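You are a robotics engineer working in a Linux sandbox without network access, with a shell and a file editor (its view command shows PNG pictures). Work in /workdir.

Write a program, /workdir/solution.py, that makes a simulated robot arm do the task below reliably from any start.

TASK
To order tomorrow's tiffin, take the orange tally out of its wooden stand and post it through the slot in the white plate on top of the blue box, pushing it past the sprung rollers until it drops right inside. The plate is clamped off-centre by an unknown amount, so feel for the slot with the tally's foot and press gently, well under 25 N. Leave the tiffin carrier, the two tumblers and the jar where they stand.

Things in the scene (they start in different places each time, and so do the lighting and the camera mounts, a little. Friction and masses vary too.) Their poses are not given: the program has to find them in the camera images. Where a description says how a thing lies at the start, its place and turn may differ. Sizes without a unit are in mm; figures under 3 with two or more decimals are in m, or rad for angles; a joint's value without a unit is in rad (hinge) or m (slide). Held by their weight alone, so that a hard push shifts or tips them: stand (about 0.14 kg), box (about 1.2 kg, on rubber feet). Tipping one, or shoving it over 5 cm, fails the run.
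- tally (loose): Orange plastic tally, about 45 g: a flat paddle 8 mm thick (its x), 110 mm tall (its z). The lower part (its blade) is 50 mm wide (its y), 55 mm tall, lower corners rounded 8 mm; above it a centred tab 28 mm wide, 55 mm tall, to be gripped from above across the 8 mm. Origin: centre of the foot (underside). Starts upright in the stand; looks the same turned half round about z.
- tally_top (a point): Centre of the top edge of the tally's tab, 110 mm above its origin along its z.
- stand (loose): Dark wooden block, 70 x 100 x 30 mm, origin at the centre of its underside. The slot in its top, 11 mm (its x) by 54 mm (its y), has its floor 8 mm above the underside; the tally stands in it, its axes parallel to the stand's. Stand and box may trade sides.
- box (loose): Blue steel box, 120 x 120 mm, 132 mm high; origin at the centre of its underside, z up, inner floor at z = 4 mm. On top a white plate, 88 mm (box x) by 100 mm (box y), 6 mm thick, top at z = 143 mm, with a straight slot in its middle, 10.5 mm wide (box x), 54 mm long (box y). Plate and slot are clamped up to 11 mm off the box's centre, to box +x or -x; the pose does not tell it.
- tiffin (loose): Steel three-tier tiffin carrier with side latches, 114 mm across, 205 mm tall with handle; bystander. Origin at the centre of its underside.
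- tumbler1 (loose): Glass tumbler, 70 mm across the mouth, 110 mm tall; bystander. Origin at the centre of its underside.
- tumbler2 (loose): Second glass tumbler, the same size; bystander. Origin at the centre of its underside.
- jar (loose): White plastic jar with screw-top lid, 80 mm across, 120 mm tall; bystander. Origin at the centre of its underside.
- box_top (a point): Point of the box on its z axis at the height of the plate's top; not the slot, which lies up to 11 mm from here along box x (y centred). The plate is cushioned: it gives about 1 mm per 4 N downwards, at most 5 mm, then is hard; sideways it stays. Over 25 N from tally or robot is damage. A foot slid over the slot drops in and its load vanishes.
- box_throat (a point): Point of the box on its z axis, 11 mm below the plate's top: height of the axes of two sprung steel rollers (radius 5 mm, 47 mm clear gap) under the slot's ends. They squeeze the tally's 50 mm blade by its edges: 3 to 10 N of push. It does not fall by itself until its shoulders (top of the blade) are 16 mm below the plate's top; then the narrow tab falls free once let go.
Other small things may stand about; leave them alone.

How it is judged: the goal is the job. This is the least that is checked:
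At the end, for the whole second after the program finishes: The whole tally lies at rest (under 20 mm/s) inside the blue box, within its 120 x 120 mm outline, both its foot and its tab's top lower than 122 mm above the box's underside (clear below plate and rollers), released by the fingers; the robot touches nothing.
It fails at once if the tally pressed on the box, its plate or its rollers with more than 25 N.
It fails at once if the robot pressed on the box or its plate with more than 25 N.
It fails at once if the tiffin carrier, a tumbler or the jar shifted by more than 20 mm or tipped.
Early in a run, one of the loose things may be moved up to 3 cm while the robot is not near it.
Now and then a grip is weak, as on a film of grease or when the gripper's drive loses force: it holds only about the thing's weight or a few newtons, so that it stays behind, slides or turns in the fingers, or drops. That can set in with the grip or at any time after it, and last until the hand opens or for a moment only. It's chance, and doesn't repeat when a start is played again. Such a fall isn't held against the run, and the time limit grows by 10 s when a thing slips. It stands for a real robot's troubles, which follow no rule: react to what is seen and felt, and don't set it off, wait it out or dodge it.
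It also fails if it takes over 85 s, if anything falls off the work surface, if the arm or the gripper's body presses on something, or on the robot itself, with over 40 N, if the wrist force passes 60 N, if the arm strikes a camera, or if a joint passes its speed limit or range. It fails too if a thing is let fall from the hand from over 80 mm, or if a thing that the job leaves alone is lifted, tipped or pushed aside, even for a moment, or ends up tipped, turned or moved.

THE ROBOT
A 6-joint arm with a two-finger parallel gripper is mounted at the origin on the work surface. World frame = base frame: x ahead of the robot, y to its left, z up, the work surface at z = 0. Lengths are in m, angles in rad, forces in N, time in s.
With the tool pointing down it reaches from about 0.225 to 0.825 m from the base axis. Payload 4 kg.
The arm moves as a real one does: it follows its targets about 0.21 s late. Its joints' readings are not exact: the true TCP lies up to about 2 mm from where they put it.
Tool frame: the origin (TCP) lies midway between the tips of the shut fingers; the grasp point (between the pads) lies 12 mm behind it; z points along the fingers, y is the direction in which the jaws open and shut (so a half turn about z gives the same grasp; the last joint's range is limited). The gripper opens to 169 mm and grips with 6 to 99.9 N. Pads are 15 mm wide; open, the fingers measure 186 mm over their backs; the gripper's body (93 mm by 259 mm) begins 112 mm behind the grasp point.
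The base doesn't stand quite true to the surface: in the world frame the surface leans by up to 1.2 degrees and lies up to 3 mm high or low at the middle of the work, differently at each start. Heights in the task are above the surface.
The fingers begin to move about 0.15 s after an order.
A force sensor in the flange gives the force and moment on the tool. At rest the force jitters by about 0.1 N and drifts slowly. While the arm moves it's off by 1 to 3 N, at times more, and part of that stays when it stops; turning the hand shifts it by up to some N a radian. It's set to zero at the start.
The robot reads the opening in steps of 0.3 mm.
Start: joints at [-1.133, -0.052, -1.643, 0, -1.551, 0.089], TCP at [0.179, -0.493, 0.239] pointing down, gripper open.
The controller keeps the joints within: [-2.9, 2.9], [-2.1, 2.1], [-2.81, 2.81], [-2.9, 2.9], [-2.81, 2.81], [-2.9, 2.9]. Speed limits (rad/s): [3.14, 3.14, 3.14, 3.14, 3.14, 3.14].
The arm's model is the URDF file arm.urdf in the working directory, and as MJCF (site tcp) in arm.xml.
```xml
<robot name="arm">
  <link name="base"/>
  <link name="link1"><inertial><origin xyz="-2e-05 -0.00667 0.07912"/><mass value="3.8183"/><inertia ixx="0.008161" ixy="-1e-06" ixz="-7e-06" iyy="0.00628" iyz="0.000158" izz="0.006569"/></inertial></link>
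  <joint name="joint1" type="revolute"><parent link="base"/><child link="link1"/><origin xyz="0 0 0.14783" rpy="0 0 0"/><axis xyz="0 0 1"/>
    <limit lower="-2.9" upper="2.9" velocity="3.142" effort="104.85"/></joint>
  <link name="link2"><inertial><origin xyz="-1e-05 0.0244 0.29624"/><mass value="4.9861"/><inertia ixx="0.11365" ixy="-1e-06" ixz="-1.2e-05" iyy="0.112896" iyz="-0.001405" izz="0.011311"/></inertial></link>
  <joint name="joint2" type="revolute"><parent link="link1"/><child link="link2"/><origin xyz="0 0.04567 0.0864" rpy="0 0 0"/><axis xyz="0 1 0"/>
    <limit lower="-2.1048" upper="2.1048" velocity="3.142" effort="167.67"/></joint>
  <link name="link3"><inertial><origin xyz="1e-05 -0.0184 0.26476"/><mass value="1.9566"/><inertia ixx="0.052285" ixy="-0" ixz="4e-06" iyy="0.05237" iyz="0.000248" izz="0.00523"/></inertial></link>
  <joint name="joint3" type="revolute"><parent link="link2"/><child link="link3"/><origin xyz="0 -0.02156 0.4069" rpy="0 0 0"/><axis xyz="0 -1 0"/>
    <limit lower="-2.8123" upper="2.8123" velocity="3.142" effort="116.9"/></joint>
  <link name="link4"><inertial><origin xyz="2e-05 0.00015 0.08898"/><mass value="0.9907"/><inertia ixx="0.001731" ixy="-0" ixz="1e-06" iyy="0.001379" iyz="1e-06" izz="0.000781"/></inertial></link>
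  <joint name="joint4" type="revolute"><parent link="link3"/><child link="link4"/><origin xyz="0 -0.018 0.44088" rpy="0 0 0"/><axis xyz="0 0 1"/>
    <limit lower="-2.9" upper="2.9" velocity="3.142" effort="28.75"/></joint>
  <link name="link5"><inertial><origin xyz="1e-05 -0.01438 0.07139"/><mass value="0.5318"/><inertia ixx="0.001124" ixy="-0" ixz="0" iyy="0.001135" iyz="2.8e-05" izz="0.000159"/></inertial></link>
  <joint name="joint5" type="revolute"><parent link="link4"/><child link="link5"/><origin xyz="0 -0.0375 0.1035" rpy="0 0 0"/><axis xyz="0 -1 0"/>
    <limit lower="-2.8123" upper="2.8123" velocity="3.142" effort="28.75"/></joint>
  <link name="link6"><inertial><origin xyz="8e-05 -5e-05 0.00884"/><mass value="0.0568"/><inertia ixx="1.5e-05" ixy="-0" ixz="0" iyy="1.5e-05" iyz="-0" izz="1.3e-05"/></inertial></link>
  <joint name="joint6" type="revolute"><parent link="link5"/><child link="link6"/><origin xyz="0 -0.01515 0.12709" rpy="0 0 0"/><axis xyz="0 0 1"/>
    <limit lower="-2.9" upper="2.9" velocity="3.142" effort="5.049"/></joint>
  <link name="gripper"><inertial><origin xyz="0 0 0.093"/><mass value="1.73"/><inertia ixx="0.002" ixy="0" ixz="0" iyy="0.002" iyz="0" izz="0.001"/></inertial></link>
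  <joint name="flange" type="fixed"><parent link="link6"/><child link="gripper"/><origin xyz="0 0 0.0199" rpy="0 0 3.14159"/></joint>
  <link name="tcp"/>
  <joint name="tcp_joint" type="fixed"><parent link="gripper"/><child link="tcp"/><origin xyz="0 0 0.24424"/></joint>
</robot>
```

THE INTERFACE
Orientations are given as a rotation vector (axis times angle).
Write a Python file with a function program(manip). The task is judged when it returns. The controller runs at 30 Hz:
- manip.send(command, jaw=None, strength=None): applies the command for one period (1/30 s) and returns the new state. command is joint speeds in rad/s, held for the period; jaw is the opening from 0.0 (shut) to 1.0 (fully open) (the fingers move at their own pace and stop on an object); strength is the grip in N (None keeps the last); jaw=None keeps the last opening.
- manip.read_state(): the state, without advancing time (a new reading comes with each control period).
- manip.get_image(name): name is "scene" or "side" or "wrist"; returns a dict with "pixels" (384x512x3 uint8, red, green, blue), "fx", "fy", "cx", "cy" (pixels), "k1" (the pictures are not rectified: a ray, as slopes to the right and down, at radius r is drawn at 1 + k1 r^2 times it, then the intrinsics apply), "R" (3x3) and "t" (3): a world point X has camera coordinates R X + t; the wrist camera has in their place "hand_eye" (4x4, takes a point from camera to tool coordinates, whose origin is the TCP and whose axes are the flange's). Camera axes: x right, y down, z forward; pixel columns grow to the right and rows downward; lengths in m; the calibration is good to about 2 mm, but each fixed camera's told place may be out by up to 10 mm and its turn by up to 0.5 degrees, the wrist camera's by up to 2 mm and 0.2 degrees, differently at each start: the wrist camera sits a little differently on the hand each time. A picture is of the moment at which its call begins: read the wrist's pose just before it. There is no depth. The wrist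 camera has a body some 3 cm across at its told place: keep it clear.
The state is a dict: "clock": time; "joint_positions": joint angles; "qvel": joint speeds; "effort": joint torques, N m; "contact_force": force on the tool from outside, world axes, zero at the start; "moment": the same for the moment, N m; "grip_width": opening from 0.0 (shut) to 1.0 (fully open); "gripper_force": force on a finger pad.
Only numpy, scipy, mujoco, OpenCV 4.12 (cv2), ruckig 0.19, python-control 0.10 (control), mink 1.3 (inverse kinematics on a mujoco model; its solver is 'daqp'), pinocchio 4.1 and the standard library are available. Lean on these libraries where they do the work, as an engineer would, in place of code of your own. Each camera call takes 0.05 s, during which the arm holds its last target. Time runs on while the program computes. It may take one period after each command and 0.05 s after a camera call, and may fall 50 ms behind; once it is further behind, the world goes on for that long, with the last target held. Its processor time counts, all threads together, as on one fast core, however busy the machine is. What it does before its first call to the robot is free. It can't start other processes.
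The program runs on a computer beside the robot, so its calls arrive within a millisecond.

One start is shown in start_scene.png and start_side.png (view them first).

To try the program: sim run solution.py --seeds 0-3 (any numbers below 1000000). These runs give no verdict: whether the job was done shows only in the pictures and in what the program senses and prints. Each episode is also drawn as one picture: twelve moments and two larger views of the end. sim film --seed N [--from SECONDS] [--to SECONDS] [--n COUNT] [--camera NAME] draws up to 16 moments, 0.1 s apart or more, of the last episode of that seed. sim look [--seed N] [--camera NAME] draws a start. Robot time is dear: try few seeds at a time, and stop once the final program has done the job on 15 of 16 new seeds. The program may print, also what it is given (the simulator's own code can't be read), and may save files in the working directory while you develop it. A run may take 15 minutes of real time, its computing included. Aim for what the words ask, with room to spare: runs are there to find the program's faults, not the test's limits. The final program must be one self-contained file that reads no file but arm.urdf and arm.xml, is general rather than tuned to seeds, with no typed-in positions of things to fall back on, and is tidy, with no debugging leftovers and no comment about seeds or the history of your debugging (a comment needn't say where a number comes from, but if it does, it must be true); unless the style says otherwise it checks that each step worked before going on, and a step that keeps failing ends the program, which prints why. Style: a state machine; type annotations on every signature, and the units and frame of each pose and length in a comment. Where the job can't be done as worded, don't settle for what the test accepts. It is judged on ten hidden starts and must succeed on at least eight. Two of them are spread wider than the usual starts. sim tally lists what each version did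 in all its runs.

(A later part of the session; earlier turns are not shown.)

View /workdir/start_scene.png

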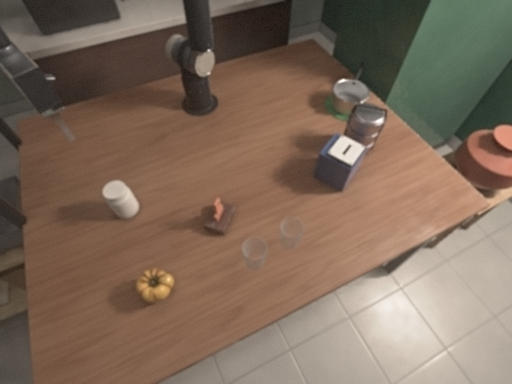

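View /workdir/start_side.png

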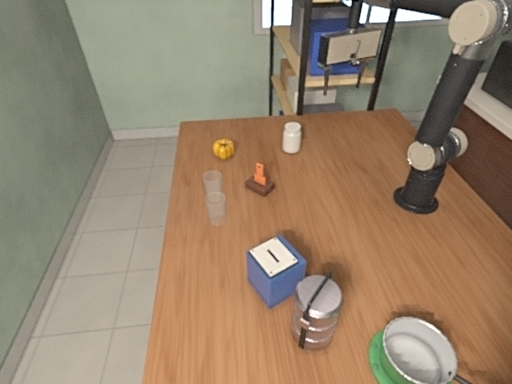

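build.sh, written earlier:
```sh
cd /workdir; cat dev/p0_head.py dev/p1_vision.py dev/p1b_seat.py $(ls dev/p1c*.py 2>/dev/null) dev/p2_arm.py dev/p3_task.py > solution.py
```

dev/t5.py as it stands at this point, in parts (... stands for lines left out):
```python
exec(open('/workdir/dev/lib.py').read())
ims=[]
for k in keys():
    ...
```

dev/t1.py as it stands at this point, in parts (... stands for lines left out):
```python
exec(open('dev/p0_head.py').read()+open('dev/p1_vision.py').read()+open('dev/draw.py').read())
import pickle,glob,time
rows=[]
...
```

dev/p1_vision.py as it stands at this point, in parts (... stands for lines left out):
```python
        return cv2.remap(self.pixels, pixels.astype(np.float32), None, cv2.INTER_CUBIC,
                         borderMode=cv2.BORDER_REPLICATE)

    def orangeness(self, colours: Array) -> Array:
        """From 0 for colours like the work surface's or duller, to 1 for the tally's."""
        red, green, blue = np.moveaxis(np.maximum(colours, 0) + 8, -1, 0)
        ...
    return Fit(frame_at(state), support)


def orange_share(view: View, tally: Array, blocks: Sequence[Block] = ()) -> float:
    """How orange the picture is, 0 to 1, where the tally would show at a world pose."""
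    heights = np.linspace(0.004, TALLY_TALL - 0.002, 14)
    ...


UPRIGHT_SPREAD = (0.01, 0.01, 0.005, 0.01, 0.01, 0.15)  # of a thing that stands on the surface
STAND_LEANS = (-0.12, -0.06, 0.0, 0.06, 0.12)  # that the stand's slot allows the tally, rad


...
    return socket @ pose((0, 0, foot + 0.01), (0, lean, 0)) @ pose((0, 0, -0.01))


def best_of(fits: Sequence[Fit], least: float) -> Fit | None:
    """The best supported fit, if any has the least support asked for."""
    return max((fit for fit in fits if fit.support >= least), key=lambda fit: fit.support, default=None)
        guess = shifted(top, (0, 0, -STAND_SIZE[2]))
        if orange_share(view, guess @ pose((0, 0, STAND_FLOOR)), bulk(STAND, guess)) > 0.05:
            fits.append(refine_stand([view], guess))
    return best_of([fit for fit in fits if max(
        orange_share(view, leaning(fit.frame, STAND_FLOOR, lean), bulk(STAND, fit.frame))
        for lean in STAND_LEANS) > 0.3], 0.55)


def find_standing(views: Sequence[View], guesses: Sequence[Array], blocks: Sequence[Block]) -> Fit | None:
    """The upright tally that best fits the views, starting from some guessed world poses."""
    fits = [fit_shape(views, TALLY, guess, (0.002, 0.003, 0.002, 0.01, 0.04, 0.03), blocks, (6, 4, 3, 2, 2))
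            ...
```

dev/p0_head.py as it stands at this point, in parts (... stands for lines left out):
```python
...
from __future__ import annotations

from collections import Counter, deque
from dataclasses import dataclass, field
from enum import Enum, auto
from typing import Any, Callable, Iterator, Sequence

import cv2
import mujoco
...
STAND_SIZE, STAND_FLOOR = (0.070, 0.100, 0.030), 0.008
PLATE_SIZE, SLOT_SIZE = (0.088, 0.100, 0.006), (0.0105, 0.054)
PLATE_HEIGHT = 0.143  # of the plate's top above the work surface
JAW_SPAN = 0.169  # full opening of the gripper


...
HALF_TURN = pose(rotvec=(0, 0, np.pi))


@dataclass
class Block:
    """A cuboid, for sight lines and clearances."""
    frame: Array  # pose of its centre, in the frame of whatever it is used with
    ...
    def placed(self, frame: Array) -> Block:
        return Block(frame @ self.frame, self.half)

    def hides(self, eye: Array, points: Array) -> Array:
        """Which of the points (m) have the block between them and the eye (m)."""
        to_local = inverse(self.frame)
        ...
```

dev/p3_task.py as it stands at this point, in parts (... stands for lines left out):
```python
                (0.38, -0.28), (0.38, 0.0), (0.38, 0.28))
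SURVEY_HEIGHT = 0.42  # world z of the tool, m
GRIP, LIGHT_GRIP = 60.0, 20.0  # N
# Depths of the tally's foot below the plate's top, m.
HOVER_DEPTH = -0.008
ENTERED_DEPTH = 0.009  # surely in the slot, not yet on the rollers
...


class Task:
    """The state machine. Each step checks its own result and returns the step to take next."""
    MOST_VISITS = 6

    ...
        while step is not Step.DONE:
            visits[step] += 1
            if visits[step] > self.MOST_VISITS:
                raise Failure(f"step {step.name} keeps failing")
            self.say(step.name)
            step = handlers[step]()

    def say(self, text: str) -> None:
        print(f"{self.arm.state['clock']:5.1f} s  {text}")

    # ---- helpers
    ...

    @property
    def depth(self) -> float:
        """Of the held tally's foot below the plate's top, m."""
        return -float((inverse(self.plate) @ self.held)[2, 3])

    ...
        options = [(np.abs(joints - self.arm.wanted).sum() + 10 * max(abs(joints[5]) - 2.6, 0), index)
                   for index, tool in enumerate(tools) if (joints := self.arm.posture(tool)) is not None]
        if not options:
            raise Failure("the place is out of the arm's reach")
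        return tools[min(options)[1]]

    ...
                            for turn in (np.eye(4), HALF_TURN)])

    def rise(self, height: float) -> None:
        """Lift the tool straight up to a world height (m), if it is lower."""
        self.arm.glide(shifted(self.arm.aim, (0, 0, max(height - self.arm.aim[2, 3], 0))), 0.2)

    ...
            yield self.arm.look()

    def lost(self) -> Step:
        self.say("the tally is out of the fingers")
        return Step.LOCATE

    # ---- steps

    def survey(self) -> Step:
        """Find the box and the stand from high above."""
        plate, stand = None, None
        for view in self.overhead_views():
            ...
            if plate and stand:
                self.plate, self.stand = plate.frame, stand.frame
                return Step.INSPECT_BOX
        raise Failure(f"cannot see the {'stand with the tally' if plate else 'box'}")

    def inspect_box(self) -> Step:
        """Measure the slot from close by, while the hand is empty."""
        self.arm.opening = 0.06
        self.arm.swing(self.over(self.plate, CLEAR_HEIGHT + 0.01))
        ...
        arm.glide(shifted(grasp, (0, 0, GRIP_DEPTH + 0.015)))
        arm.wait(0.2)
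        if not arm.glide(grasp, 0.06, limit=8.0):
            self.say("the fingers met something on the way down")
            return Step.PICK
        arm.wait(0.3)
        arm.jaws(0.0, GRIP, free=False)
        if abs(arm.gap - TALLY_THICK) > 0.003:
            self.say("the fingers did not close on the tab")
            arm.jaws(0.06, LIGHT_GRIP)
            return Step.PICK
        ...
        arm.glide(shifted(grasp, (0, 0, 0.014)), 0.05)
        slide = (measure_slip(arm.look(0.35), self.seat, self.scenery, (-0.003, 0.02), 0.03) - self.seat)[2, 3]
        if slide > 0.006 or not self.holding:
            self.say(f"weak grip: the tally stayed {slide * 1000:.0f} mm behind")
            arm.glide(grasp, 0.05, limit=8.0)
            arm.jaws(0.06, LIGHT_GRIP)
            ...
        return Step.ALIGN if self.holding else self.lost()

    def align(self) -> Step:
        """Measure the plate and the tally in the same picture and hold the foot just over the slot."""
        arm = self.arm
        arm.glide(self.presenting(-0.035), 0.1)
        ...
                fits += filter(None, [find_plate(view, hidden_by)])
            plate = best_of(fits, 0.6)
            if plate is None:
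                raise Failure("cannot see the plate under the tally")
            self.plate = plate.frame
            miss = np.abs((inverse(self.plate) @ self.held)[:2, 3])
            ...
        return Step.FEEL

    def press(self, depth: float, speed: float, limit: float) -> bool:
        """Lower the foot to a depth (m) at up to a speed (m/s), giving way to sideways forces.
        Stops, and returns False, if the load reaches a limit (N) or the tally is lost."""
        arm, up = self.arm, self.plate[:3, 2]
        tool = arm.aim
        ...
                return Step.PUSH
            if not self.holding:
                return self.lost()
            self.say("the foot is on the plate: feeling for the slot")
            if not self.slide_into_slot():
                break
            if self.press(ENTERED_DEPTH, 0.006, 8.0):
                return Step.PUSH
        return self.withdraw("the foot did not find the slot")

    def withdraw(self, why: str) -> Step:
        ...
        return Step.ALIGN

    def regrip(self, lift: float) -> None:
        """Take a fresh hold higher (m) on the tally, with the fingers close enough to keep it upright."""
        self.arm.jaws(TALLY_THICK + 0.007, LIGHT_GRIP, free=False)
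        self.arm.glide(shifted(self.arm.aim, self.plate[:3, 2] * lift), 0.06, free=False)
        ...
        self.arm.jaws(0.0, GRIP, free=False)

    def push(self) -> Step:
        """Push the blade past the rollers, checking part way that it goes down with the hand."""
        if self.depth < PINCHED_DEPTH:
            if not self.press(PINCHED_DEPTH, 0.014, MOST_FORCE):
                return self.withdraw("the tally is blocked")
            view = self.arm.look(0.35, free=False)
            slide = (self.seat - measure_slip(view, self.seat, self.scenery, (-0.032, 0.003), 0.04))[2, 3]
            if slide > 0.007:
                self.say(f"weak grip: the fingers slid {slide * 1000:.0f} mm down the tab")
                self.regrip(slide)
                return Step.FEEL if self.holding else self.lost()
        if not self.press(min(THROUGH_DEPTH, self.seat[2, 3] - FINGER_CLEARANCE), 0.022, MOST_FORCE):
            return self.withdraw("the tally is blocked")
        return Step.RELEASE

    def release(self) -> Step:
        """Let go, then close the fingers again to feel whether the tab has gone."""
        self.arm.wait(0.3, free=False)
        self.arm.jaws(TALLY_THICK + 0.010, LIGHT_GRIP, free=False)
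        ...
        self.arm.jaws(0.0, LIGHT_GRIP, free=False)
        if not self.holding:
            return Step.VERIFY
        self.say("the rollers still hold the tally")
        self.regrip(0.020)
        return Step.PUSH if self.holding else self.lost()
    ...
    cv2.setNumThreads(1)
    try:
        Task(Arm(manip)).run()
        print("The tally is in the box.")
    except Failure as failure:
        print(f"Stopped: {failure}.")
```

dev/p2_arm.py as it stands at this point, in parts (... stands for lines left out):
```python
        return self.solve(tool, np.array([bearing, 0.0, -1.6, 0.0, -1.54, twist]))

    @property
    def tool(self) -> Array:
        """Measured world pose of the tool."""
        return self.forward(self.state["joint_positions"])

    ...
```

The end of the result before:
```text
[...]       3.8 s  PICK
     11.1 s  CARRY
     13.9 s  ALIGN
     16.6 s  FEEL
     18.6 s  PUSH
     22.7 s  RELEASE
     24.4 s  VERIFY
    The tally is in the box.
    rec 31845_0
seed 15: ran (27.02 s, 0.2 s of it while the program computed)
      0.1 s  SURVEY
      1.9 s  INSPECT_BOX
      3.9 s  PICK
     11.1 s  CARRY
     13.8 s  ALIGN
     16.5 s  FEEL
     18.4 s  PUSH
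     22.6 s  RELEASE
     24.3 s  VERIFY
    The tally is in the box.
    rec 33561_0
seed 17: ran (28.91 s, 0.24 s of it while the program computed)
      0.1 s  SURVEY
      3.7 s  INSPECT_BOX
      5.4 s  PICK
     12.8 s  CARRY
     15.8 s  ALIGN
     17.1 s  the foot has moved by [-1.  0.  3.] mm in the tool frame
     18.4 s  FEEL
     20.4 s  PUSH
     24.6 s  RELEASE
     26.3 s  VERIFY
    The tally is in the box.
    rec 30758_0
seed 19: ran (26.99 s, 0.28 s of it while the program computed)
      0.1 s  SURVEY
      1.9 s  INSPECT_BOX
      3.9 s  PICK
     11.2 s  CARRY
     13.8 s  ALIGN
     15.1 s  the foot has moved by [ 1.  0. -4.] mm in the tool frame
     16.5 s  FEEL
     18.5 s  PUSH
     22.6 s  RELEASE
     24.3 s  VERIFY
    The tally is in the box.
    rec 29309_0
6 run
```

```bash
cd /workdir; cat > dev/t6.py <<'E'
exec(open('/workdir/dev/lib.py').read())
import sys
for k in keys():
    rec,log=load(k); t0=[r for r in rec if r['tag']=='align'][-1]['t']; L=log[log[:,0]>t0+.2]; L=L[:np.argmax(L[:,-1])]
    F=L[:,13:16]; i=np.argmax(F[:,2]>2)
    print(k,'roller at',round(L[i,-1]*1000,1),'Fz',F[:,2].max().round(1),'side',np.linalg.norm(F[:,:2],axis=1).max().round(1),'Fz before',F[L[:,-1]<.01,2].max().round(1),'end',round(L[-1,-1]*1000,1),'snap',round(L[np.argmin(F[:,2]),-1]*1000,1))
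    pk=[i for i,r in enumerate(rec) if r['tag']=='pick'][-1]; seat=rec[pk]['seat']
    for r in rec[pk:]:
        v=mk(r); bl=bulk(STAND,r['stand'])+bulk(PLATE,r['plate']); out=[]
        cases={'pick':([(0,0),(.012,0)],(-.003,.02),.03),'align':([(0,0),(.012,0),(-.012,0),(0,.15),(.01,-.15)],(-.02,.025),.3),'push':([(0,0),(-.015,0),(-.02,0)],(-.032,.003),.04)}.get(r['tag'])
        if not cases: continue
        for sl,th in cases[0]:
            m=measure_slip(v,PAD_CENTRE@pose((0,0,-sl))@pose(rotvec=(0,-th,0))@inverse(PAD_CENTRE)@seat,() if r['tag']=='align' else bl,*cases[1:])
            e=(m-seat)[:3,3]*1000; out.append(f"({e[0]:5.1f},{e[2]:5.1f})")
        print('  ',r['tag'].ljust(6),*out)
E
OMP_NUM_THREADS=1 python3 dev/t6.py
```

```text
26987_0 roller at 17.4 Fz 5.5 side 2.4 Fz before 0.9 end 76.2 snap 72.4
   pick   (  0.0, -1.0) (  0.0, -1.0)
   align  (  0.5, -1.0) (  0.5, -1.0) (  0.5, -1.0) (  0.3, -1.0) (  0.3, -2.0)
   align  (  0.5,  4.0) (  0.5,  4.0) (  0.5,  4.0) (  0.9,  3.0) (  4.2, -3.1)
   push   (  2.4, -1.0) (  0.5,  4.0) (  0.5,  4.0)
28749_0 roller at 12.2 Fz 4.7 side 1.3 Fz before 0.7 end 75.4 snap 67.6
   pick   ( -1.0, -1.0) ( -0.5, -5.0)
   align  (  0.0, -4.0) (  0.0, -4.0) (  0.5, -4.0) (  0.2, -2.0) (  1.1, -9.9)
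   align  (  0.0, -4.0) (  5.0,-14.2) (  0.0, -4.0) (  4.4, -9.0) (  1.1, -9.9)
   push   ( -1.4, -2.0) ( -1.4, -2.0) ( -1.4, -2.0)
31845_0 roller at 15.0 Fz 5.3 side 2.3 Fz before 0.7 end 76.3 snap 70.4
   pick   (  1.9, -0.0) (  1.9, -0.0)
   align  (  0.0,  0.0) (  0.5,  0.0) (  0.0,  0.0) ( -0.0,  0.0) (  0.5,  0.0)
   align  (  0.0,  0.0) (  0.0,  0.0) (  0.0,  0.0) ( -0.0,  0.0) (  0.1, -1.0)
   push   ( -1.4, -2.0) ( -1.4, -2.0) ( -1.4, -2.0)
33561_0 roller at 15.6 Fz 5.0 side 1.2 Fz before 0.9 end 76.4 snap -3.0
   pick   (  0.5, -3.0) (  0.5, -4.0)
   align  (  0.5, -1.0) (  0.5, -2.0) (  1.0, -1.0) (  0.3, -1.0) ( 11.2,-30.4)
   align  (  0.5, -2.0) (  0.5, -2.0) (  0.5, -2.0) (  0.3, -1.0) (  7.4,-26.0)
   push   ( -0.5, -1.0) ( -0.5, -1.0) ( -0.5, -1.0)
29309_0 roller at 12.6 Fz 3.9 side 2.1 Fz before 0.3 end 75.6 snap 67.1
   pick   (  0.9, -3.0) (  0.9, -4.0)
   align  (  0.9, -4.0) (  0.9, -4.0) (  0.9, -4.0) (  0.7, -2.0) (  1.6, -7.9)
   align  (  0.9, -4.0) (  0.9, -4.0) (  0.9, -4.0) (  0.7, -2.0) (  1.3, -8.9)
   push   (  0.0, -5.0) (  0.0, -5.0) (  0.0, -5.0)
30758_0 roller at 18.2 Fz 4.9 side 2.1 Fz before 0.5 end 75.8 snap 2.5
   pick   ( -1.0,  1.0) ( -1.5,  3.0)
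   align  ( -1.0,  3.0) ( -1.0,  3.0) ( -1.0,  3.0) ( -1.2,  2.0) ( -1.4,  5.9)
   align  ( -1.0,  2.0) ( -1.0,  2.0) ( -1.0,  3.0) ( -1.2,  2.0) (  7.1,-28.9)
   push   ( -1.5,  2.0) ( -1.5,  2.0) ( -1.5,  2.0)
```

```bash
cd /workdir; python3 - <<'E'
s=open('dev/p1_vision.py').read()
a=s.index("def orange_share("); b=s.index("@dataclass\nclass Pattern")
s=s[:a]+'''# Points spread over the tally's middle plane, m in its frame.
TALLY_DOTS = np.array([(0, share * (BLADE_WIDE if z < BLADE_TALL else TAB_WIDE), z)
                       for z in np.linspace(0.004, TALLY_TALL - 0.002, 14) for share in (-0.4, -0.15, 0.15, 0.4)])


def orange_dots(view: View, tally: Array, blocks: Sequence[Block]) -> Array:
    """The orangeness of the picture at points where the tally would show at a world pose."""
    points = apply(tally, TALLY_DOTS)
    return view.orangeness(view.sample(view.project(points)[None]))[0, view.sees(points, blocks)]


def orange_share(view: View, tally: Array, blocks: Sequence[Block]) -> float:
    dots = orange_dots(view, tally, blocks)
    return float(dots.sum() / max(len(dots), 8))


'''+s[b:]
a=s.index("STAND_LEANS = "); b=s.index("def best_of(")
s=s[:a]+'''

def leaning(socket: Array, pivot: float, foot: float, lean: float) -> Array:
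    """World pose of the tally in the slot of the stand or plate (world pose), leaning (rad) about
    a pivot. The heights of pivot and foot are in m in the socket's frame."""
    return socket @ pose((0, 0, pivot), (0, lean, 0)) @ pose((0, 0, foot - pivot))


def places_in_stand(stand: Array) -> list[Array]:
    """World poses that the tally can have in the stand."""
    return [leaning(stand, (STAND_FLOOR + STAND_SIZE[2]) / 2, STAND_FLOOR, lean) for lean in np.linspace(-0.12, 0.12, 5)]


def places_in_slot(plate: Array) -> list[Array]:
    """World poses that the tally can have on or between the rollers."""
    return [leaning(plate, -PLATE_SIZE[2] / 2, foot, lean)
            for foot in np.arange(-0.068, -0.008, 0.005) for lean in np.linspace(-0.36, 0.36, 13)]


'''+s[b:]
s=s.replace('''    return best_of([fit for fit in fits if max(
        orange_share(view, leaning(fit.frame, STAND_FLOOR, lean), bulk(STAND, fit.frame))
        for lean in STAND_LEANS) > 0.3], 0.55)
''','''    return best_of([fit for fit in fits if any(orange_share(view, place, bulk(STAND, fit.frame)) > 0.3
                                               for place in places_in_stand(fit.frame))], 0.55)
''')
a=s.index("def find_standing(")
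s=s[:a]+'''def find_standing(views: Sequence[View], places: Sequence[Array], blocks: Sequence[Block]) -> Fit | None:
    """The tally at about one of some upright world poses."""
    likely = sorted(places, key=lambda place: sum((0.5 - orange_dots(view, place, blocks)).sum() for view in views))
    fits = [fit_shape(views, TALLY, place, (0.002, 0.003, 0.002, 0.01, 0.04, 0.03), blocks, (6, 4, 3, 2, 2))
            for place in likely[:6]]
    return best_of([fit for fit in fits if min(orange_share(view, fit.frame, blocks) for view in views) > 0.4], 0.55)


# The pose of a tally that lies flat, x up, relative to the middle of its upper face.
LYING = pose((0, -TALLY_TALL / 2, -TALLY_THICK / 2), -2 * np.pi / 3 * np.ones(3) / np.sqrt(3))


def refine_lying(views: Sequence[View], guesses: Sequence[Array], blocks: Sequence[Block]) -> Fit | None:
    """The tally lying flat or propped up, near one of some guessed world poses."""
    middle = pose((0, 0, TALLY_TALL / 2))
    fits = [fit_shape(views, TALLY, guess @ middle @ pose(rotvec=(0, prop, 0)) @ inverse(middle),
                      (0.008, 0.01, 0.01, 0.15, 0.06, 0.06), blocks)
            for guess in guesses for prop in (0.0, 0.3, -0.3)]
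    return best_of([fit for fit in fits if max(orange_share(view, fit.frame, blocks) for view in views) > 0.5], 0.55)


def find_lying(views: Sequence[View], blocks: Sequence[Block]) -> Fit | None:
    """The tally lying on the surface, the stand or the plate, anywhere in the last of the views."""
    guesses = [face @ LYING for height in (0.0, STAND_SIZE[2], PLATE_HEIGHT)
               for face in search(views[-1], FACE_PATTERN, height + TALLY_THICK, 2)]
    return refine_lying(views, [guess for guess in guesses if orange_share(views[-1], guess, ()) > 0.35], blocks)


def seen_clear(views: Sequence[View], points: Array, known: Sequence[Block]) -> Array:
    """Which world points (m) have, in some view, only the bare surface or a known block behind them."""
    clear = np.zeros(len(points), bool)
    for view in views:
        pixels = view.project(points)
        bare = view.bare[tuple(np.clip(pixels[:, ::-1].round().astype(int), 0, np.array(view.bare.shape) - 1).T)]
        for part in known:
            bare |= part.hides(view.eye, view.eye + 3 * (points - view.eye))
        clear |= bare & view.sees(points, ())
    return clear

'''
s=s.replace('''    def orangeness(self''','''    @cached_property
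    def bare(self) -> Array:
        """Mask of the pixels well inside patches as red as the work surface or redder."""
        reddish = redness(cv2.blur(self.pixels, (5, 5))) > redness(self.surface) - 0.07
        return cv2.erode(reddish.astype(np.uint8), np.ones((11, 11))).astype(bool)

    def orangeness(self''')
open('dev/p1_vision.py','w').write(s)

s=open('dev/p0_head.py').read()
s=s.replace("from dataclasses import dataclass, field\nfrom enum import Enum, auto\n","from dataclasses import dataclass\nfrom enum import Enum, auto\nfrom functools import cached_property\n")
s=s.replace('''    def hides(self''','''    def contains(self, points: Array) -> Array:
        """Which of the points (m) lie inside."""
        return (np.abs(apply(inverse(self.frame), points)) < self.half).all(1)

    def hides(self''')
s=s.replace("JAW_SPAN =","BOX_WIDE, PLATE_SHIFT = 0.120, 0.011  # the box's outline; how far the plate may be off its centre\nJAW_SPAN =")
open('dev/p0_head.py','w').write(s)
E
cat > dev/p1c_grasp.py <<'E'

# ------------------------------------------------------------------- holds on a fallen tally

@dataclass
class Hold:
    """A pinch across the edges of a lying tally."""
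    tool: Array  # the tool's pose in the tally's frame, whose x points up
    width: float  # of the tally between the pads, m


def edge_holds(along: float, width: float, lengthwise: bool, slants: Vector) -> list[Hold]:
    """Pinches at a distance (m) from the foot, across the tally's width or length (m), with the
    fingers slanted (rad) about the line of the jaws."""
    jaws, down = np.array([0.0, not lengthwise, lengthwise]), np.array([-1.0, 0.0, 0.0])
    upright = pose((0, 0, along))
    upright[:3, :3] = np.c_[np.cross(jaws, down), jaws, down]
    return [Hold(upright @ pose(rotvec=(0, slant, 0)) @ turn, width)
            for slant in slants for turn in (np.eye(4), HALF_TURN)]


# A slanted pinch near the tab's top lets the hand stand the tally upright. It needs room, so it is
# taken on top of the box; the other holds only fetch the tally there.
POSTING_HOLDS = edge_holds(TALLY_TALL - 0.015, TAB_WIDE, False, [np.pi / 4])
FETCHING_SLANTS = (0.0, 0.25, -0.25, 0.5, -0.5)
FETCHING_HOLDS = (edge_holds(0.042, BLADE_WIDE, False, FETCHING_SLANTS)
                  + edge_holds(0.070, TAB_WIDE, False, FETCHING_SLANTS)
                  + edge_holds(0.095, TAB_WIDE, False, FETCHING_SLANTS)
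                  + edge_holds(0.016, BLADE_WIDE, False, FETCHING_SLANTS)
                  + edge_holds(TALLY_TALL / 2, TALLY_TALL, True, FETCHING_SLANTS))
HOLD_ROOM = 0.014  # by which the jaws open wider than the tally, m


def hand_points(opening: float) -> Array:
    """Points on the fingers, their carriages, the body and the camera, m in the tool frame."""
    def grid(xs: Vector, ys: Vector, zs: Vector) -> Array:
        return np.stack(np.meshgrid(xs, ys, zs), -1).reshape(-1, 3)

    backs = (opening / 2 + 0.009) * np.array([-1, 1])
    return np.r_[grid((-0.008, 0.008), backs, np.linspace(-0.09, -0.008, 5)),
                 grid((-0.022, 0.022), np.linspace(-1, 1, 7) * max(opening / 2 + 0.02, 0.065), [-0.1]),
                 grid((-0.05, 0.0, 0.05), np.linspace(-0.133, 0.133, 11), (-0.122, -0.16, -0.2)),
                 grid([0.09], (-0.02, 0.02), [-0.21])]

E
cat > dev/p3_task.py <<'E'

# -------------------------------------------------------------------------------------- task

CLEAR_HEIGHT = 0.22  # world z above everything that stands on the surface, m
TURNING_HEIGHT = 0.36  # world z of the tool at which the hand can be tilted freely, m
# World (x, y) of the tool for the overhead pictures that sweep the arm's working area, m.
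SURVEY_SPOTS = ((0.52, -0.17), (0.52, 0.17), (0.64, 0.30), (0.64, 0.0), (0.64, -0.30),
                (0.38, -0.28), (0.38, 0.0), (0.38, 0.28))
SURVEY_HEIGHT = 0.42  # world z of the tool, m
GRIP, EDGE_GRIP, LIGHT_GRIP = 60.0, 80.0, 20.0  # N
# Depths of the tally's foot below the plate's top, m.
HOVER_DEPTH = -0.008
ENTERED_DEPTH = 0.009  # surely in the slot, not yet on the rollers
PINCHED_DEPTH = 0.030  # the rollers hold the blade
THROUGH_DEPTH = 0.077  # the shoulders are past the rollers
FINGER_CLEARANCE = 0.009  # least height of the tool above the plate, m
TOUCH_FORCE, FEEL_FORCE, WALL_FORCE, MOST_FORCE = 2.5, 3.5, 5.0, 15.0  # N
SLIP = 0.007  # least slide in the fingers that the camera tells for certain, m


class Step(Enum):
    SURVEY = auto()
    INSPECT_BOX = auto()
    PICK_FROM_STAND = auto()
    CARRY = auto()
    ALIGN = auto()
    FEEL = auto()
    PUSH = auto()
    RELEASE = auto()
    VERIFY = auto()
    LOCATE = auto()
    PICK_FROM_SLOT = auto()
    PICK_LYING = auto()
    LAY_ON_BOX = auto()
    DONE = auto()


class Task:
    """The state machine. Each step checks its own result and returns the step to take next."""
    MOST_VISITS = 6

    def __init__(self, arm: Arm) -> None:
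        self.arm = arm
        self.plate, self.stand = np.eye(4), np.eye(4)  # world poses
        self.fallen = np.eye(4)  # world pose of the tally where it was last seen lying
        self.seat = USUAL_SEAT  # the held tally's pose in the tool frame
        self.by_edges = False  # whether the pads hold the tally's edges instead of its faces
        self.pressed = False  # whether the foot has been pressed on something since the seat was measured
        self.views: list[View] = []  # pictures that show where there is room around a fallen tally

    def run(self) -> None:
        handlers: dict[Step, Callable[[], Step]] = {
            Step.SURVEY: self.survey, Step.INSPECT_BOX: self.inspect_box,
            Step.PICK_FROM_STAND: self.pick_from_stand, Step.CARRY: self.carry, Step.ALIGN: self.align,
            Step.FEEL: self.feel, Step.PUSH: self.push, Step.RELEASE: self.release, Step.VERIFY: self.verify,
            Step.LOCATE: self.locate, Step.PICK_FROM_SLOT: self.pick_from_slot,
            Step.PICK_LYING: self.pick_lying, Step.LAY_ON_BOX: self.lay_on_box}
        visits: Counter[Step] = Counter()
        step = Step.SURVEY
        while step is not Step.DONE:
            visits[step] += 1
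            if visits[step] > self.MOST_VISITS:
                raise Failure(f"step {step.name} keeps failing")
            self.say(step.name)
            step = handlers[step]()

    # ---- what is known

    def say(self, text: str) -> None:
        print(f"{self.arm.state['clock']:5.1f} s  {text}")

    @property
    def scenery(self) -> list[Block]:
        return bulk(STAND, self.stand) + bulk(PLATE, self.plate)

    @property
    def foot(self) -> Array:
        """Place of the held tally's foot in the plate's frame, m."""
        return (inverse(self.plate) @ self.arm.tool @ self.seat)[:3, 3]

    @property
    def depth(self) -> float:
        """Of the held tally's foot below the plate's top, m."""
        return -float(self.foot[2])

    @property
    def holding(self) -> bool:
        return self.arm.gap > TALLY_THICK / 2

    def lost(self) -> Step:
        self.say("the tally is out of the fingers")
        return Step.LOCATE

    # ---- poses of the tool, all in the world

    def easier(self, tools: Sequence[Array]) -> Array:
        best = min(tools, key=self.arm.effort)
        if np.isinf(self.arm.effort(best)):
            raise Failure("the place is out of the arm's reach")
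        return best

    def over(self, socket: Array, height: float) -> Array:
        """At a world height (m), jaws across the slot of the stand or plate."""
        return self.easier([pointing_down((*socket[:2, 3], height), heading(socket) + side * np.pi / 2)
                            for side in (1, -1)])

    def presentations(self, seat: Array, depth: float) -> list[Array]:
        """Both ways of putting the foot of a tally with this seat at a depth (m) in the slot."""
        return [self.plate @ turn @ pose((0, 0, -depth)) @ inverse(seat) for turn in (np.eye(4), HALF_TURN)]

    def presenting(self, depth: float) -> Array:
        """The way of presenting the held tally that is nearer to how the hand is turned now."""
        return min(self.presentations(self.seat, depth),
                   key=lambda tool: np.linalg.norm(turn_between(self.arm.aim, tool)))

    # ---- small moves

    def rise(self, height: float) -> None:
        """Lift the tool straight up to a world height (m), if it is lower."""
        if height > self.arm.aim[2, 3] + 0.002:
            self.arm.glide(shifted(self.arm.aim, (0, 0, height - self.arm.aim[2, 3])), 0.2)

    def travel(self, tool: Array, pace: float = 1.0) -> None:
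        """Go to a world pose of the tool over the top of everything, higher if the hand is tilted."""
        tilted = max(self.arm.aim[2, 2], tool[2, 2]) > -0.95
        self.rise(TURNING_HEIGHT if tilted else CLEAR_HEIGHT)
        if tilted:
            self.arm.swing(shifted(tool, (0, 0, max(TURNING_HEIGHT - tool[2, 3], 0))), pace)
            self.arm.glide(tool, 0.2)
        else:
            self.arm.swing(tool, pace)

    def view_from(self, tool: Array, opening: float) -> View:
        """A picture from a world pose of the tool, with the jaws at an opening (m)."""
        self.rise(CLEAR_HEIGHT)
        self.arm.opening = opening
        self.travel(tool)
        return self.arm.look(0.55)

    def overhead_views(self) -> Iterator[View]:
        for x, y in SURVEY_SPOTS:
            yield self.view_from(pointing_down((x, y, SURVEY_HEIGHT), 0.0), JAW_SPAN)

    def side_view(self, socket: Array, side: float) -> View:
        """A picture of the stand or plate from far enough aside (m) to show a standing tally's face."""
        height = max(CLEAR_HEIGHT, socket[2, 3] + TALLY_TALL + 0.01)
        return self.view_from(self.over(socket, height) @ pose((0, side, 0)), 0.12)

    def grip_tab(self, grasp: Array, opening: float) -> bool:
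        """Come down with the jaws at an opening (m) to a world pose of the tool and close on the tab."""
        arm = self.arm
        arm.opening = opening
        arm.glide(shifted(grasp, (0, 0, GRIP_DEPTH + 0.015)))
        arm.wait(0.2)
        if not arm.glide(grasp, 0.06, limit=8.0):
            self.say("the fingers met something on the way down")
            return False
        arm.wait(0.3)
        arm.tare()
        arm.jaws(0.0, GRIP, free=False)
        if abs(arm.gap - TALLY_THICK) > 0.003:
            self.say("the fingers did not close on the tab")
            arm.jaws(opening, LIGHT_GRIP)
            return False
        view = arm.look(0.0, free=False)
        gripped = fit_shape([view], TALLY, view.tool @ USUAL_SEAT, (0.003, 0.001, 0.0005, 0.01, 0.002, 0.003),
                            self.scenery, (4, 3, 2, 2))
        self.seat, self.by_edges, self.pressed = inverse(view.tool) @ gripped.frame, False, False
        return True

    def regrip(self, lift: float) -> None:
        """Take a fresh hold higher (m) on the tally, with the fingers close enough to keep it upright."""
        self.arm.jaws(TALLY_THICK + 0.007, LIGHT_GRIP, free=False)
        self.arm.glide(shifted(self.arm.aim, self.plate[:3, 2] * lift), 0.06, free=False)
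        self.arm.wait(0.35, free=False)
        self.arm.tare()
        self.arm.jaws(0.0, GRIP, free=False)

    def press(self, depth: float, speed: float, limit: float) -> bool:
        """Lower the foot to a depth (m) at up to a speed (m/s), giving way to sideways forces.
        Stops, and returns False, if the load passes a limit (N) or the tally is lost."""
        arm, up = self.arm, self.plate[:3, 2]
        tool = arm.aim
        togo, rate = depth + (inverse(self.plate) @ tool @ self.seat)[2, 3], 0.0  # m, m/s
        self.pressed = True
        while togo > 1e-5:
            load = arm.force @ up
            sideways = arm.force - load * up
            if load > limit or np.linalg.norm(sideways) > MOST_FORCE or not self.holding:
                arm.track(shifted(tool, up * rate * 0.17), free=False)  # takes back the servo's lead
                arm.wait(0.2, free=False)
                return False
            rate = min(rate + 0.003, speed * np.clip(1.3 - load / 12, 0.25, 1), togo / PERIOD)
            give = 0.0004 * sideways * max(0, 1 - 2.0 / (np.linalg.norm(sideways) + 1e-9))  # m/s
            tool = shifted(tool, (give - rate * up) * PERIOD)
            togo -= rate * PERIOD
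            arm.track(tool, free=self.depth < -0.003)
        return True

    def slide_into_slot(self) -> bool:
        """Slide the lightly loaded foot to and fro across the slot, ever wider, until it drops in."""
        arm, across, up = self.arm, self.plate[:3, 0], self.plate[:3, 2]
        tool, loaded = arm.aim, False
        offset, stride = 0.0, 0.005 * PERIOD  # along the plate's x: m, m per period
        for goal in (0.0, 0.004, -0.004, 0.009, -0.009, 0.014, -0.014):
            for _ in range(round(abs(goal - offset) / stride) + 6):
                load = arm.force @ up
                loaded |= load > TOUCH_FORCE
                dropped = loaded and load < 1.0
                if dropped or self.depth > ENTERED_DEPTH or abs(arm.force @ across) > WALL_FORCE + load / 2:
                    arm.track(shifted(tool, across * ((arm.tool - tool)[:3, 3] @ across)), free=False)
                    return True
                if not self.holding:
                    return False
                step = np.clip(goal - offset, -stride, stride) * loaded
                offset += step
                tool = shifted(tool, step * across + up * 0.0006 * (load - FEEL_FORCE) * PERIOD)
                arm.track(tool, free=False)
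        return False

    def withdraw(self, why: str) -> Step:
        """Lift the tally off the plate or out of the slot, to aim again."""
        if not self.holding:
            return self.lost()
        self.say(why)
        self.arm.glide(shifted(self.arm.aim, self.plate[:3, 2] * (self.depth + 0.02)), 0.04, free=False)
        return Step.ALIGN

    def touch_down(self, tool: Array) -> None:
        """Move slowly to a world pose of the tool, or until something is touched on the way."""
        self.arm.wait(0.45)
        self.arm.tare()
        if not self.arm.glide(tool, 0.012, limit=3.0):
            self.arm.glide(shifted(self.arm.aim, (0, 0, 0.0007)), 0.01, free=False)
        self.arm.wait(0.2, free=False)

    def update_seat(self, view: View) -> None:
        """Take over the seat seen in a view, if it differs by more than the camera's scatter."""
        if self.by_edges:
            fits = [fit_shape([view], TALLY, view.tool @ pose(rotvec=(0, turn, 0)) @ self.seat,
                              (0.002, 0.001, 0.002, 0.02, 0.02, 0.01)) for turn in (0.0, 0.08, -0.08, 0.2, -0.2)]
            if fit := best_of(fits, 0.5):
                self.seat = inverse(view.tool) @ fit.frame
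            return
        seat = measure_slip(view, self.seat, (), (-0.025 if self.pressed else -0.005, 0.025), 0.3)
        sideways, _, outwards = (seat - self.seat)[:3, 3]
        if abs(sideways) > 0.0025 or abs(outwards) > SLIP:
            self.say(f"weak grip: the foot has moved {sideways * 1000:.0f} mm sideways, {outwards * 1000:.0f} mm out")
            self.seat = seat
        self.pressed = False

    # ---- the usual steps

    def survey(self) -> Step:
        """Find the box and the stand from high above."""
        plate, stand = None, None
        for view in self.overhead_views():
            plate, stand = plate or find_plate(view), stand or find_stand(view)
            if plate and stand:
                self.plate, self.stand = plate.frame, stand.frame
                return Step.INSPECT_BOX
        raise Failure(f"cannot see the {'stand with the tally' if plate else 'box'}")

    def inspect_box(self) -> Step:
        """Measure the slot from close by, while the hand is empty."""
        plate = find_plate(self.view_from(self.over(self.plate, CLEAR_HEIGHT + 0.01), 0.12))
        if plate is None:
            return Step.SURVEY
        self.plate = plate.frame
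        return Step.PICK_FROM_STAND

    def pick_from_stand(self) -> Step:
        """Grip the tab, and see that the tally comes along while its foot is still in the stand."""
        arm = self.arm
        views = [self.side_view(self.stand, -0.04)]
        stand = find_stand(views[0])
        if stand is None:
            return Step.LOCATE
        arm.opening = 0.08
        arm.glide(self.over(stand.frame, stand.frame[2, 3] + 0.15) @ pose((0, 0.02, 0)))
        views.append(arm.look(0.55))
        self.stand = refine_stand(views, stand.frame).frame
        tally = find_standing(views, places_in_stand(self.stand), self.scenery)
        if tally is None:
            return Step.LOCATE
        middle = apply(tally.frame, np.array([0, 0, 0.011]))  # of the part in the slot, world, m
        grasp = self.over(pose(middle, (0, 0, heading(self.stand))), tally.frame[2, 3] + USUAL_SEAT[2, 3])
        if not self.grip_tab(grasp, 0.05):
            return Step.PICK_FROM_STAND
        arm.glide(shifted(grasp, (0, 0, 0.015)), 0.05)
        slide = (measure_slip(arm.look(0.35), self.seat, self.scenery, (-0.003, 0.02), 0.03) - self.seat)[2, 3]
        if slide > SLIP or not self.holding:
            self.say(f"weak grip: the tally stayed {slide * 1000:.0f} mm behind")
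            arm.glide(grasp, 0.03, limit=8.0)
            arm.jaws(0.05, LIGHT_GRIP)
            return Step.PICK_FROM_STAND
        return Step.CARRY

    def carry(self) -> Step:
        """Bring the tally upright over the box."""
        self.rise(CLEAR_HEIGHT + self.seat[2, 3])
        if self.holding:
            self.travel(self.easier(self.presentations(self.seat, PLATE_HEIGHT - CLEAR_HEIGHT)), 0.7)
        return Step.ALIGN if self.holding else self.lost()

    def align(self) -> Step:
        """Measure the plate and the tally in the same picture and hold the foot just over the slot."""
        arm = self.arm
        arm.glide(self.presenting(-0.035), 0.1)
        for attempt in range(4):
            view = arm.look(0.5)
            if not self.holding:
                return self.lost()
            self.update_seat(view)
            hidden_by = bulk(TALLY, view.tool @ self.seat)
            fits = [fit_shape([view], PLATE, self.plate, (0.005, 0.005, 0.001, 0.003, 0.003, 0.03), hidden_by)]
            if fits[0].support < 0.8:
                fits += filter(None, [find_plate(view, hidden_by)])
            plate = best_of(fits, 0.5)
            if plate is None:
                raise Failure("cannot see the plate under the tally")
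            self.plate = plate.frame
            if attempt > 0 and (np.abs(self.foot[:2]) < (0.0006, 0.0015)).all():
                break
            arm.glide(self.presenting(HOVER_DEPTH), 0.06)
        else:
            arm.wait(0.5)
        arm.tare()
        return Step.FEEL

    def feel(self) -> Step:
        """Lower the foot gently; if it lands on the plate, find the slot by touch."""
        for _ in range(2):
            if self.press(ENTERED_DEPTH, 0.009, TOUCH_FORCE) or self.depth > ENTERED_DEPTH - 0.002:
                return Step.PUSH
            if not self.holding:
                break
            self.say("the foot is on the plate: feeling for the slot")
            if not self.slide_into_slot():
                break
            if self.press(ENTERED_DEPTH, 0.006, 11.0):
                return Step.PUSH
        return self.withdraw("the foot did not find the slot")

    def push(self) -> Step:
        """Push the blade past the rollers, checking part way that it goes down with the hand."""
        if self.depth < PINCHED_DEPTH - 0.005:
            if not self.press(PINCHED_DEPTH, 0.014, MOST_FORCE):
                return self.withdraw("the tally is blocked")
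            if not self.by_edges:
                view = self.arm.look(0.35, free=False)
                slide = (self.seat - measure_slip(view, self.seat, self.scenery, (-0.032, 0.003), 0.04))[2, 3]
                if slide > SLIP:
                    self.say(f"weak grip: the fingers slid {slide * 1000:.0f} mm down the tab")
                    self.regrip(min(slide, max(slide + TALLY_TALL - self.seat[2, 3] - GRIP_DEPTH, 0.0)))
                    return Step.FEEL if self.holding else self.lost()
        reach = inverse(self.seat)[2, 3]  # from the foot up to the tool, m
        if not self.press(min(THROUGH_DEPTH, reach - FINGER_CLEARANCE), 0.022, MOST_FORCE):
            return self.withdraw("the tally is blocked")
        return Step.RELEASE

    def release(self) -> Step:
        """Let go, then close the fingers again to feel whether the tab has gone."""
        arm = self.arm
        arm.wait(0.3, free=False)
        arm.jaws(arm.gap + 0.010, LIGHT_GRIP, free=False)
        arm.wait(0.4, free=False)
        arm.jaws(0.0, LIGHT_GRIP, free=False)
        if not self.holding:
            return Step.VERIFY
        self.say("the rollers still hold the tally")
        if self.by_edges:
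            arm.jaws(arm.gap + 0.020, LIGHT_GRIP, free=False)
            return Step.PICK_FROM_SLOT
        self.regrip(0.020)
        return Step.PUSH if self.holding else self.lost()

    def verify(self) -> Step:
        """Draw back and see that nothing orange stands in the slot or lies on the plate."""
        view = self.side_view(self.plate, 0.05)
        if find_standing([view], places_in_slot(self.plate), self.scenery):
            return Step.PICK_FROM_SLOT
        return Step.LOCATE if find_lying([view], self.scenery) else Step.DONE

    # ---- after a drop

    def locate(self) -> Step:
        """Look for the tally: first at the stand or box, whichever is nearer, then everywhere."""
        self.rise(CLEAR_HEIGHT)
        sockets = sorted((self.stand, self.plate), key=lambda near: np.linalg.norm((near - self.arm.aim)[:2, 3]))
        near_views = (self.view_from(self.over(socket, TURNING_HEIGHT) @ pose((0, 0.07, 0)), JAW_SPAN)
                      for socket in sockets)
        self.views = []
        for view in chain(near_views, self.overhead_views()):
            self.views.append(view)
            if find_standing([view], places_in_slot(self.plate), self.scenery):
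                return Step.PICK_FROM_SLOT
            if lying := find_lying([view], self.scenery):
                self.fallen = lying.frame
                return Step.PICK_LYING
            if stand := find_stand(view):
                self.stand = stand.frame
                return Step.PICK_FROM_STAND
        raise Failure("cannot see the tally standing or lying flat anywhere")

    def pick_from_slot(self) -> Step:
        """Grip the tab of a tally that is caught in the slot; closing the jaws stands it upright."""
        views = [self.side_view(self.plate, side) for side in (-0.05, 0.05)]
        tally = find_standing(views, places_in_slot(self.plate), self.scenery)
        if tally is None:
            return Step.LOCATE
        top = apply(inverse(self.plate) @ tally.frame, np.array([0, 0, TALLY_TALL]))  # plate frame, m
        grasp = self.over(self.plate @ pose((0, top[1], 0)), self.plate[2, 3] + np.hypot(top[0], top[2]) - GRIP_DEPTH)
        self.arm.glide(shifted(grasp, (0, 0, self.arm.aim[2, 3] - grasp[2, 3])))
        return Step.PUSH if self.grip_tab(grasp, 2 * abs(top[0]) + 0.035) else Step.PICK_FROM_SLOT

    def hold_cost(self, tally: Array, hold: Hold) -> float:
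        """How awkward a hold on a lying tally (world pose) is; infinite if the hand has no room."""
        tool = tally @ hold.tool
        points = apply(tool, hand_points(hold.width + HOLD_ROOM))
        box = block((0, 0, -PLATE_HEIGHT / 2), (BOX_WIDE + 2 * PLATE_SHIFT + 0.006, BOX_WIDE + 0.006, PLATE_HEIGHT))
        known = [box.placed(self.plate), *bulk(STAND, self.stand)]
        if any(part.contains(points).any() for part in known):
            return np.inf
        low = points[points[:, 2] < CLEAR_HEIGHT - 0.01]
        margins = [Block(part.frame, part.half + 0.012) for part in known]
        doubtful = np.count_nonzero(~seen_clear(self.views, low, margins))
        if doubtful > 6:
            return np.inf
        above = shifted(tool, (0, 0, TURNING_HEIGHT - tool[2, 3]))
        return doubtful + self.arm.effort(tool) + self.arm.effort(above)

    def posting_cost(self, tally: Array, hold: Hold) -> float:
        """The same, counting also the reach to the slot with the tally so held."""
        seat = inverse(hold.tool)
        return self.hold_cost(tally, hold) + min(
            self.arm.effort(low) + self.arm.effort(shifted(low, (0, 0, TURNING_HEIGHT - low[2, 3])))
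            for low in self.presentations(seat, THROUGH_DEPTH))

    def choose_hold(self) -> tuple[Hold, Step]:
        """The hold to take on the fallen tally, and the step that follows it."""
        if self.fallen[2, 3] > self.plate[2, 3] - 0.02:
            cost, index = min((self.posting_cost(self.fallen, hold), i) for i, hold in enumerate(POSTING_HOLDS))
            if np.isfinite(cost):
                return POSTING_HOLDS[index], Step.CARRY
        # Upright fingers near the middle of the tally hold it best.
        cost, index = min((self.hold_cost(self.fallen, hold) + 20 * (1 + hold.tool[0, 2])
                           + 40 * abs(hold.tool[2, 3] - 0.045) + 15 * hold.width, i)
                          for i, hold in enumerate(FETCHING_HOLDS))
        if np.isinf(cost):
            raise Failure("the fallen tally lies where the hand has no room")
        return FETCHING_HOLDS[index], Step.LAY_ON_BOX

    def pick_lying(self) -> Step:
        """Pinch the fallen tally by its edges, with the fingertips just off whatever it lies on."""
        arm = self.arm
        middle = apply(self.fallen, np.array([0, 0, TALLY_TALL / 2]))  # world, m
        above = pointing_down((*middle[:2], max(CLEAR_HEIGHT, middle[2] + 0.1)), np.arctan2(middle[1], middle[0]))
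        views = [self.view_from(above @ pose((x, y, 0)), JAW_SPAN) for x, y in ((0.02, 0.05), (-0.08, -0.05))]
        self.views += views
        self.stand = refine_stand_if_seen(views, self.stand)
        tally = best_of(list(filter(None, [refine_lying(views, [self.fallen], self.scenery),
                                           find_lying(views, self.scenery)])), 0.0)
        if tally is None:
            return Step.LOCATE
        self.fallen = tally.frame
        hold, after = self.choose_hold()
        grasp = self.fallen @ hold.tool
        arm.opening = hold.width + HOLD_ROOM
        self.travel(shifted(grasp, (0, 0, max(CLEAR_HEIGHT - grasp[2, 3], 0))))
        if not arm.glide(shifted(grasp, (0, 0, 0.013)), 0.12, limit=8.0):
            self.say("the hand met something on the way down")
            return Step.PICK_LYING
        self.touch_down(shifted(grasp, (0, 0, -0.008)))
        arm.jaws(0.0, EDGE_GRIP, free=False)
        if abs(arm.gap - hold.width) > 0.004:
            self.say("the fingers did not close on the tally's edges")
            arm.jaws(hold.width + HOLD_ROOM, LIGHT_GRIP)
            return Step.PICK_LYING
        # The closing jaws have drawn the tally into line with them.
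        sunk = apply(inverse(grasp), arm.tool[:3, 3]) * (1, 0, 1)
        self.seat, self.by_edges = pose(-sunk) @ inverse(hold.tool), True
        arm.glide(shifted(arm.aim, (0, 0, 0.02)), 0.05)
        return after if self.holding else self.lost()

    def lay_on_box(self) -> Step:
        """Lay the fetched tally on the plate, turned so that the posting hold is easy to take."""
        arm = self.arm
        self.rise(CLEAR_HEIGHT + 0.02)
        if not self.holding:
            return self.lost()
        places = [self.plate @ pose((0, 0, TALLY_THICK), (0, 0, yaw)) @ pose((0, 0.02, 0)) @ LYING
                  for yaw in np.arange(0, 2 * np.pi, np.pi / 6)]
        cost, index = min((arm.effort(place @ inverse(self.seat))
                           + min(self.posting_cost(place, hold) for hold in POSTING_HOLDS), i)
                          for i, place in enumerate(places))
        if np.isinf(cost):
            raise Failure("there is no room on the box to take a new hold on the tally")
        self.fallen = places[index]
        tool = self.fallen @ inverse(self.seat)
        self.travel(shifted(tool, (0, 0, CLEAR_HEIGHT + 0.02 - tool[2, 3])), 0.8)
        arm.glide(shifted(tool, (0, 0, 0.012)), 0.1, limit=8.0)
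        if not self.holding:
            return self.lost()
        self.touch_down(shifted(tool, (0, 0, -0.006)))
        arm.jaws(arm.gap + HOLD_ROOM, LIGHT_GRIP, free=False)
        return Step.PICK_LYING


def program(manip: Any) -> None:
    cv2.setNumThreads(1)
    try:
        Task(Arm(manip)).run()
        print("The tally is in the box.")
    except Failure as failure:
        print(f"Stopped: {failure}.")
E
python3 - <<'E'
s=open('dev/p3_task.py').read()
s=s.replace("        self.stand = refine_stand_if_seen(views, self.stand)\n","")
s=s.replace("self.regrip(min(slide, max(slide + TALLY_TALL - self.seat[2, 3] - GRIP_DEPTH, 0.0)))","self.regrip(slide)")
open('dev/p3_task.py','w').write(s)
s=open('dev/p0_head.py').read()
s=s.replace("from functools import cached_property\n","from functools import cached_property\nfrom itertools import chain\n")
open('dev/p0_head.py','w').write(s)
s=open('dev/p2_arm.py').read()
s=s.replace('''    @property
    def tool(self)''','''    def effort(self, tool: Array) -> float:
        """Joint travel (rad) to a world pose of the tool, with a surcharge near the last joint's stop
        or a straight wrist. Infinite if out of reach, or if the arm would lean far back."""
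        joints = self.posture(tool)
        if joints is None or joints[1] < -0.8 or not -2.55 < joints[2] < -0.25 or not -2.4 < joints[4] < -0.3:
            return np.inf
        return float(np.abs(joints - self.wanted).sum() + 10 * max(abs(joints[5]) - 2.6, 0)
                     + 10 * max(joints[4] + 0.6, 0))

    @property
    def tool(self)''')
open('dev/p2_arm.py','w').write(s)
E
sh dev/build.sh; cat > dev/t7.py <<'E'
exec(open('/workdir/dev/lib.py').read())
print(LYING.round(3)); print([h.tool.round(2) for h in POSTING_HOLDS])
class M:
    def read_state(s): return dict(joint_positions=np.array([0,0,-1.6,0,-1.54,0.]),clock=0,grip_width=0)
a=Arm(M()); t=Task(a)
seen_clear=lambda v,p,k: np.ones(len(p),bool)
t.stand=pose((0.5,1,0))
for x in (0.40,0.47,0.55,0.62,0.70):
  for y,yaw in ((0.12,0),(0.3,-.6),(0.3,.6)):
    t.plate=pose((x,y,.143),(0,0,yaw)); res=[]
    for ya in np.arange(0,2*np.pi,np.pi/6):
        pl=t.plate@pose((0,0,TALLY_THICK),(0,0,ya))@pose((0,.02,0))@LYING
        res.append(min((t.posting_cost(pl,h),i) for i,h in enumerate(POSTING_HOLDS))+(pl,))
    c,i,pl=min(res,key=lambda r:r[0]); h=POSTING_HOLDS[i]; msg=''
    if np.isfinite(c):
        g=pl@h.tool; g=shifted(g,(0,0,.36-g[2,3])); q0=a.posture(g); w=a.wanted; a.wanted=q0; p=t.easier(t.presentations(inverse(h.tool),-.077)); q1=a.posture(shifted(p,(0,0,.36-p[2,3]))); a.wanted=w
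        low=min(min(apply(a.forward(q0+u*(q1-q0)),np.r_[hand_points(.03),inverse(h.tool)[None,:3,3]])[:,2]) for u in np.linspace(0,1,20))
        msg=f'{q0.round(1)} {q1.round(1)} low {low:.3f}'
    print(x,y,yaw,''.join('.' if np.isinf(r[0]) else str(r[1]) for r in res),msg)
E
python3 dev/t7.py
```

```text
[[ 0.     1.     0.     0.   ]
 [ 0.     0.     1.    -0.055]
 [ 1.     0.     0.    -0.004]
 [ 0.     0.     0.     1.   ]]
[array([[ 0.71,  0.  , -0.71,  0.  ],
       [ 0.  ,  1.  ,  0.  ,  0.  ],
       [ 0.71,  0.  ,  0.71,  0.1 ],
       [ 0.  ,  0.  ,  0.  ,  1.  ]]), array([[-0.71, -0.  , -0.71,  0.  ],
       [ 0.  , -1.  ,  0.  ,  0.  ],
       [-0.71, -0.  ,  0.71,  0.1 ],
       [ 0.  ,  0.  ,  0.  ,  1.  ]])]
0.4 0.12 0 ............ 
0.4 0.3 -0.6 11111.111111 [ 0.8  0.4 -1.1 -0.2 -2.4 -0.2] [ 1.2  0.6 -2.1 -1.8 -2.4 -0.6] low 0.148
0.4 0.3 0.6 ............ 
0.47 0.12 0 ............ 
0.47 0.3 -0.6 11111..11111 [ 0.2  0.1 -1.4  0.8 -1.8  1.5] [ 1.   0.6 -2.1 -1.9 -2.3 -0.6] low 0.120
0.47 0.3 0.6 ............ 
0.55 0.12 0 ............ 
0.55 0.3 -0.6 1111...11110 [ 0.2  0.3 -1.2  0.8 -1.8  1.5] [ 0.9  0.7 -2.  -2.1 -2.2 -0.6] low 0.117
0.55 0.3 0.6 ............ 
0.62 0.12 0 ............ 
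0.62 0.3 -0.6 1111...11110 [ 0.2  0.2 -1.3  0.8 -1.4  1.8] [ 0.8  0.8 -1.8 -2.2 -2.1 -0.7] low 0.107
0.62 0.3 0.6 11...1111.11 [ 0.2  0.2 -1.3  0.8 -1.6  1.7] [ 0.2  0.5 -2.2  2.9 -2.   0.2] low 0.148
0.7 0.12 0 ............ 
0.7 0.3 -0.6 111.....1110 [ 0.2  0.4 -1.1  0.8 -1.5  1.8] [ 0.7  0.8 -1.7 -2.3 -2.1 -0.7] low 0.106
0.7 0.3 0.6 1....1111.11 [ 0.2  0.4 -1.   0.8 -1.6  1.7] [ 0.2  0.6 -2.   2.8 -1.9  0.2] low 0.148
```

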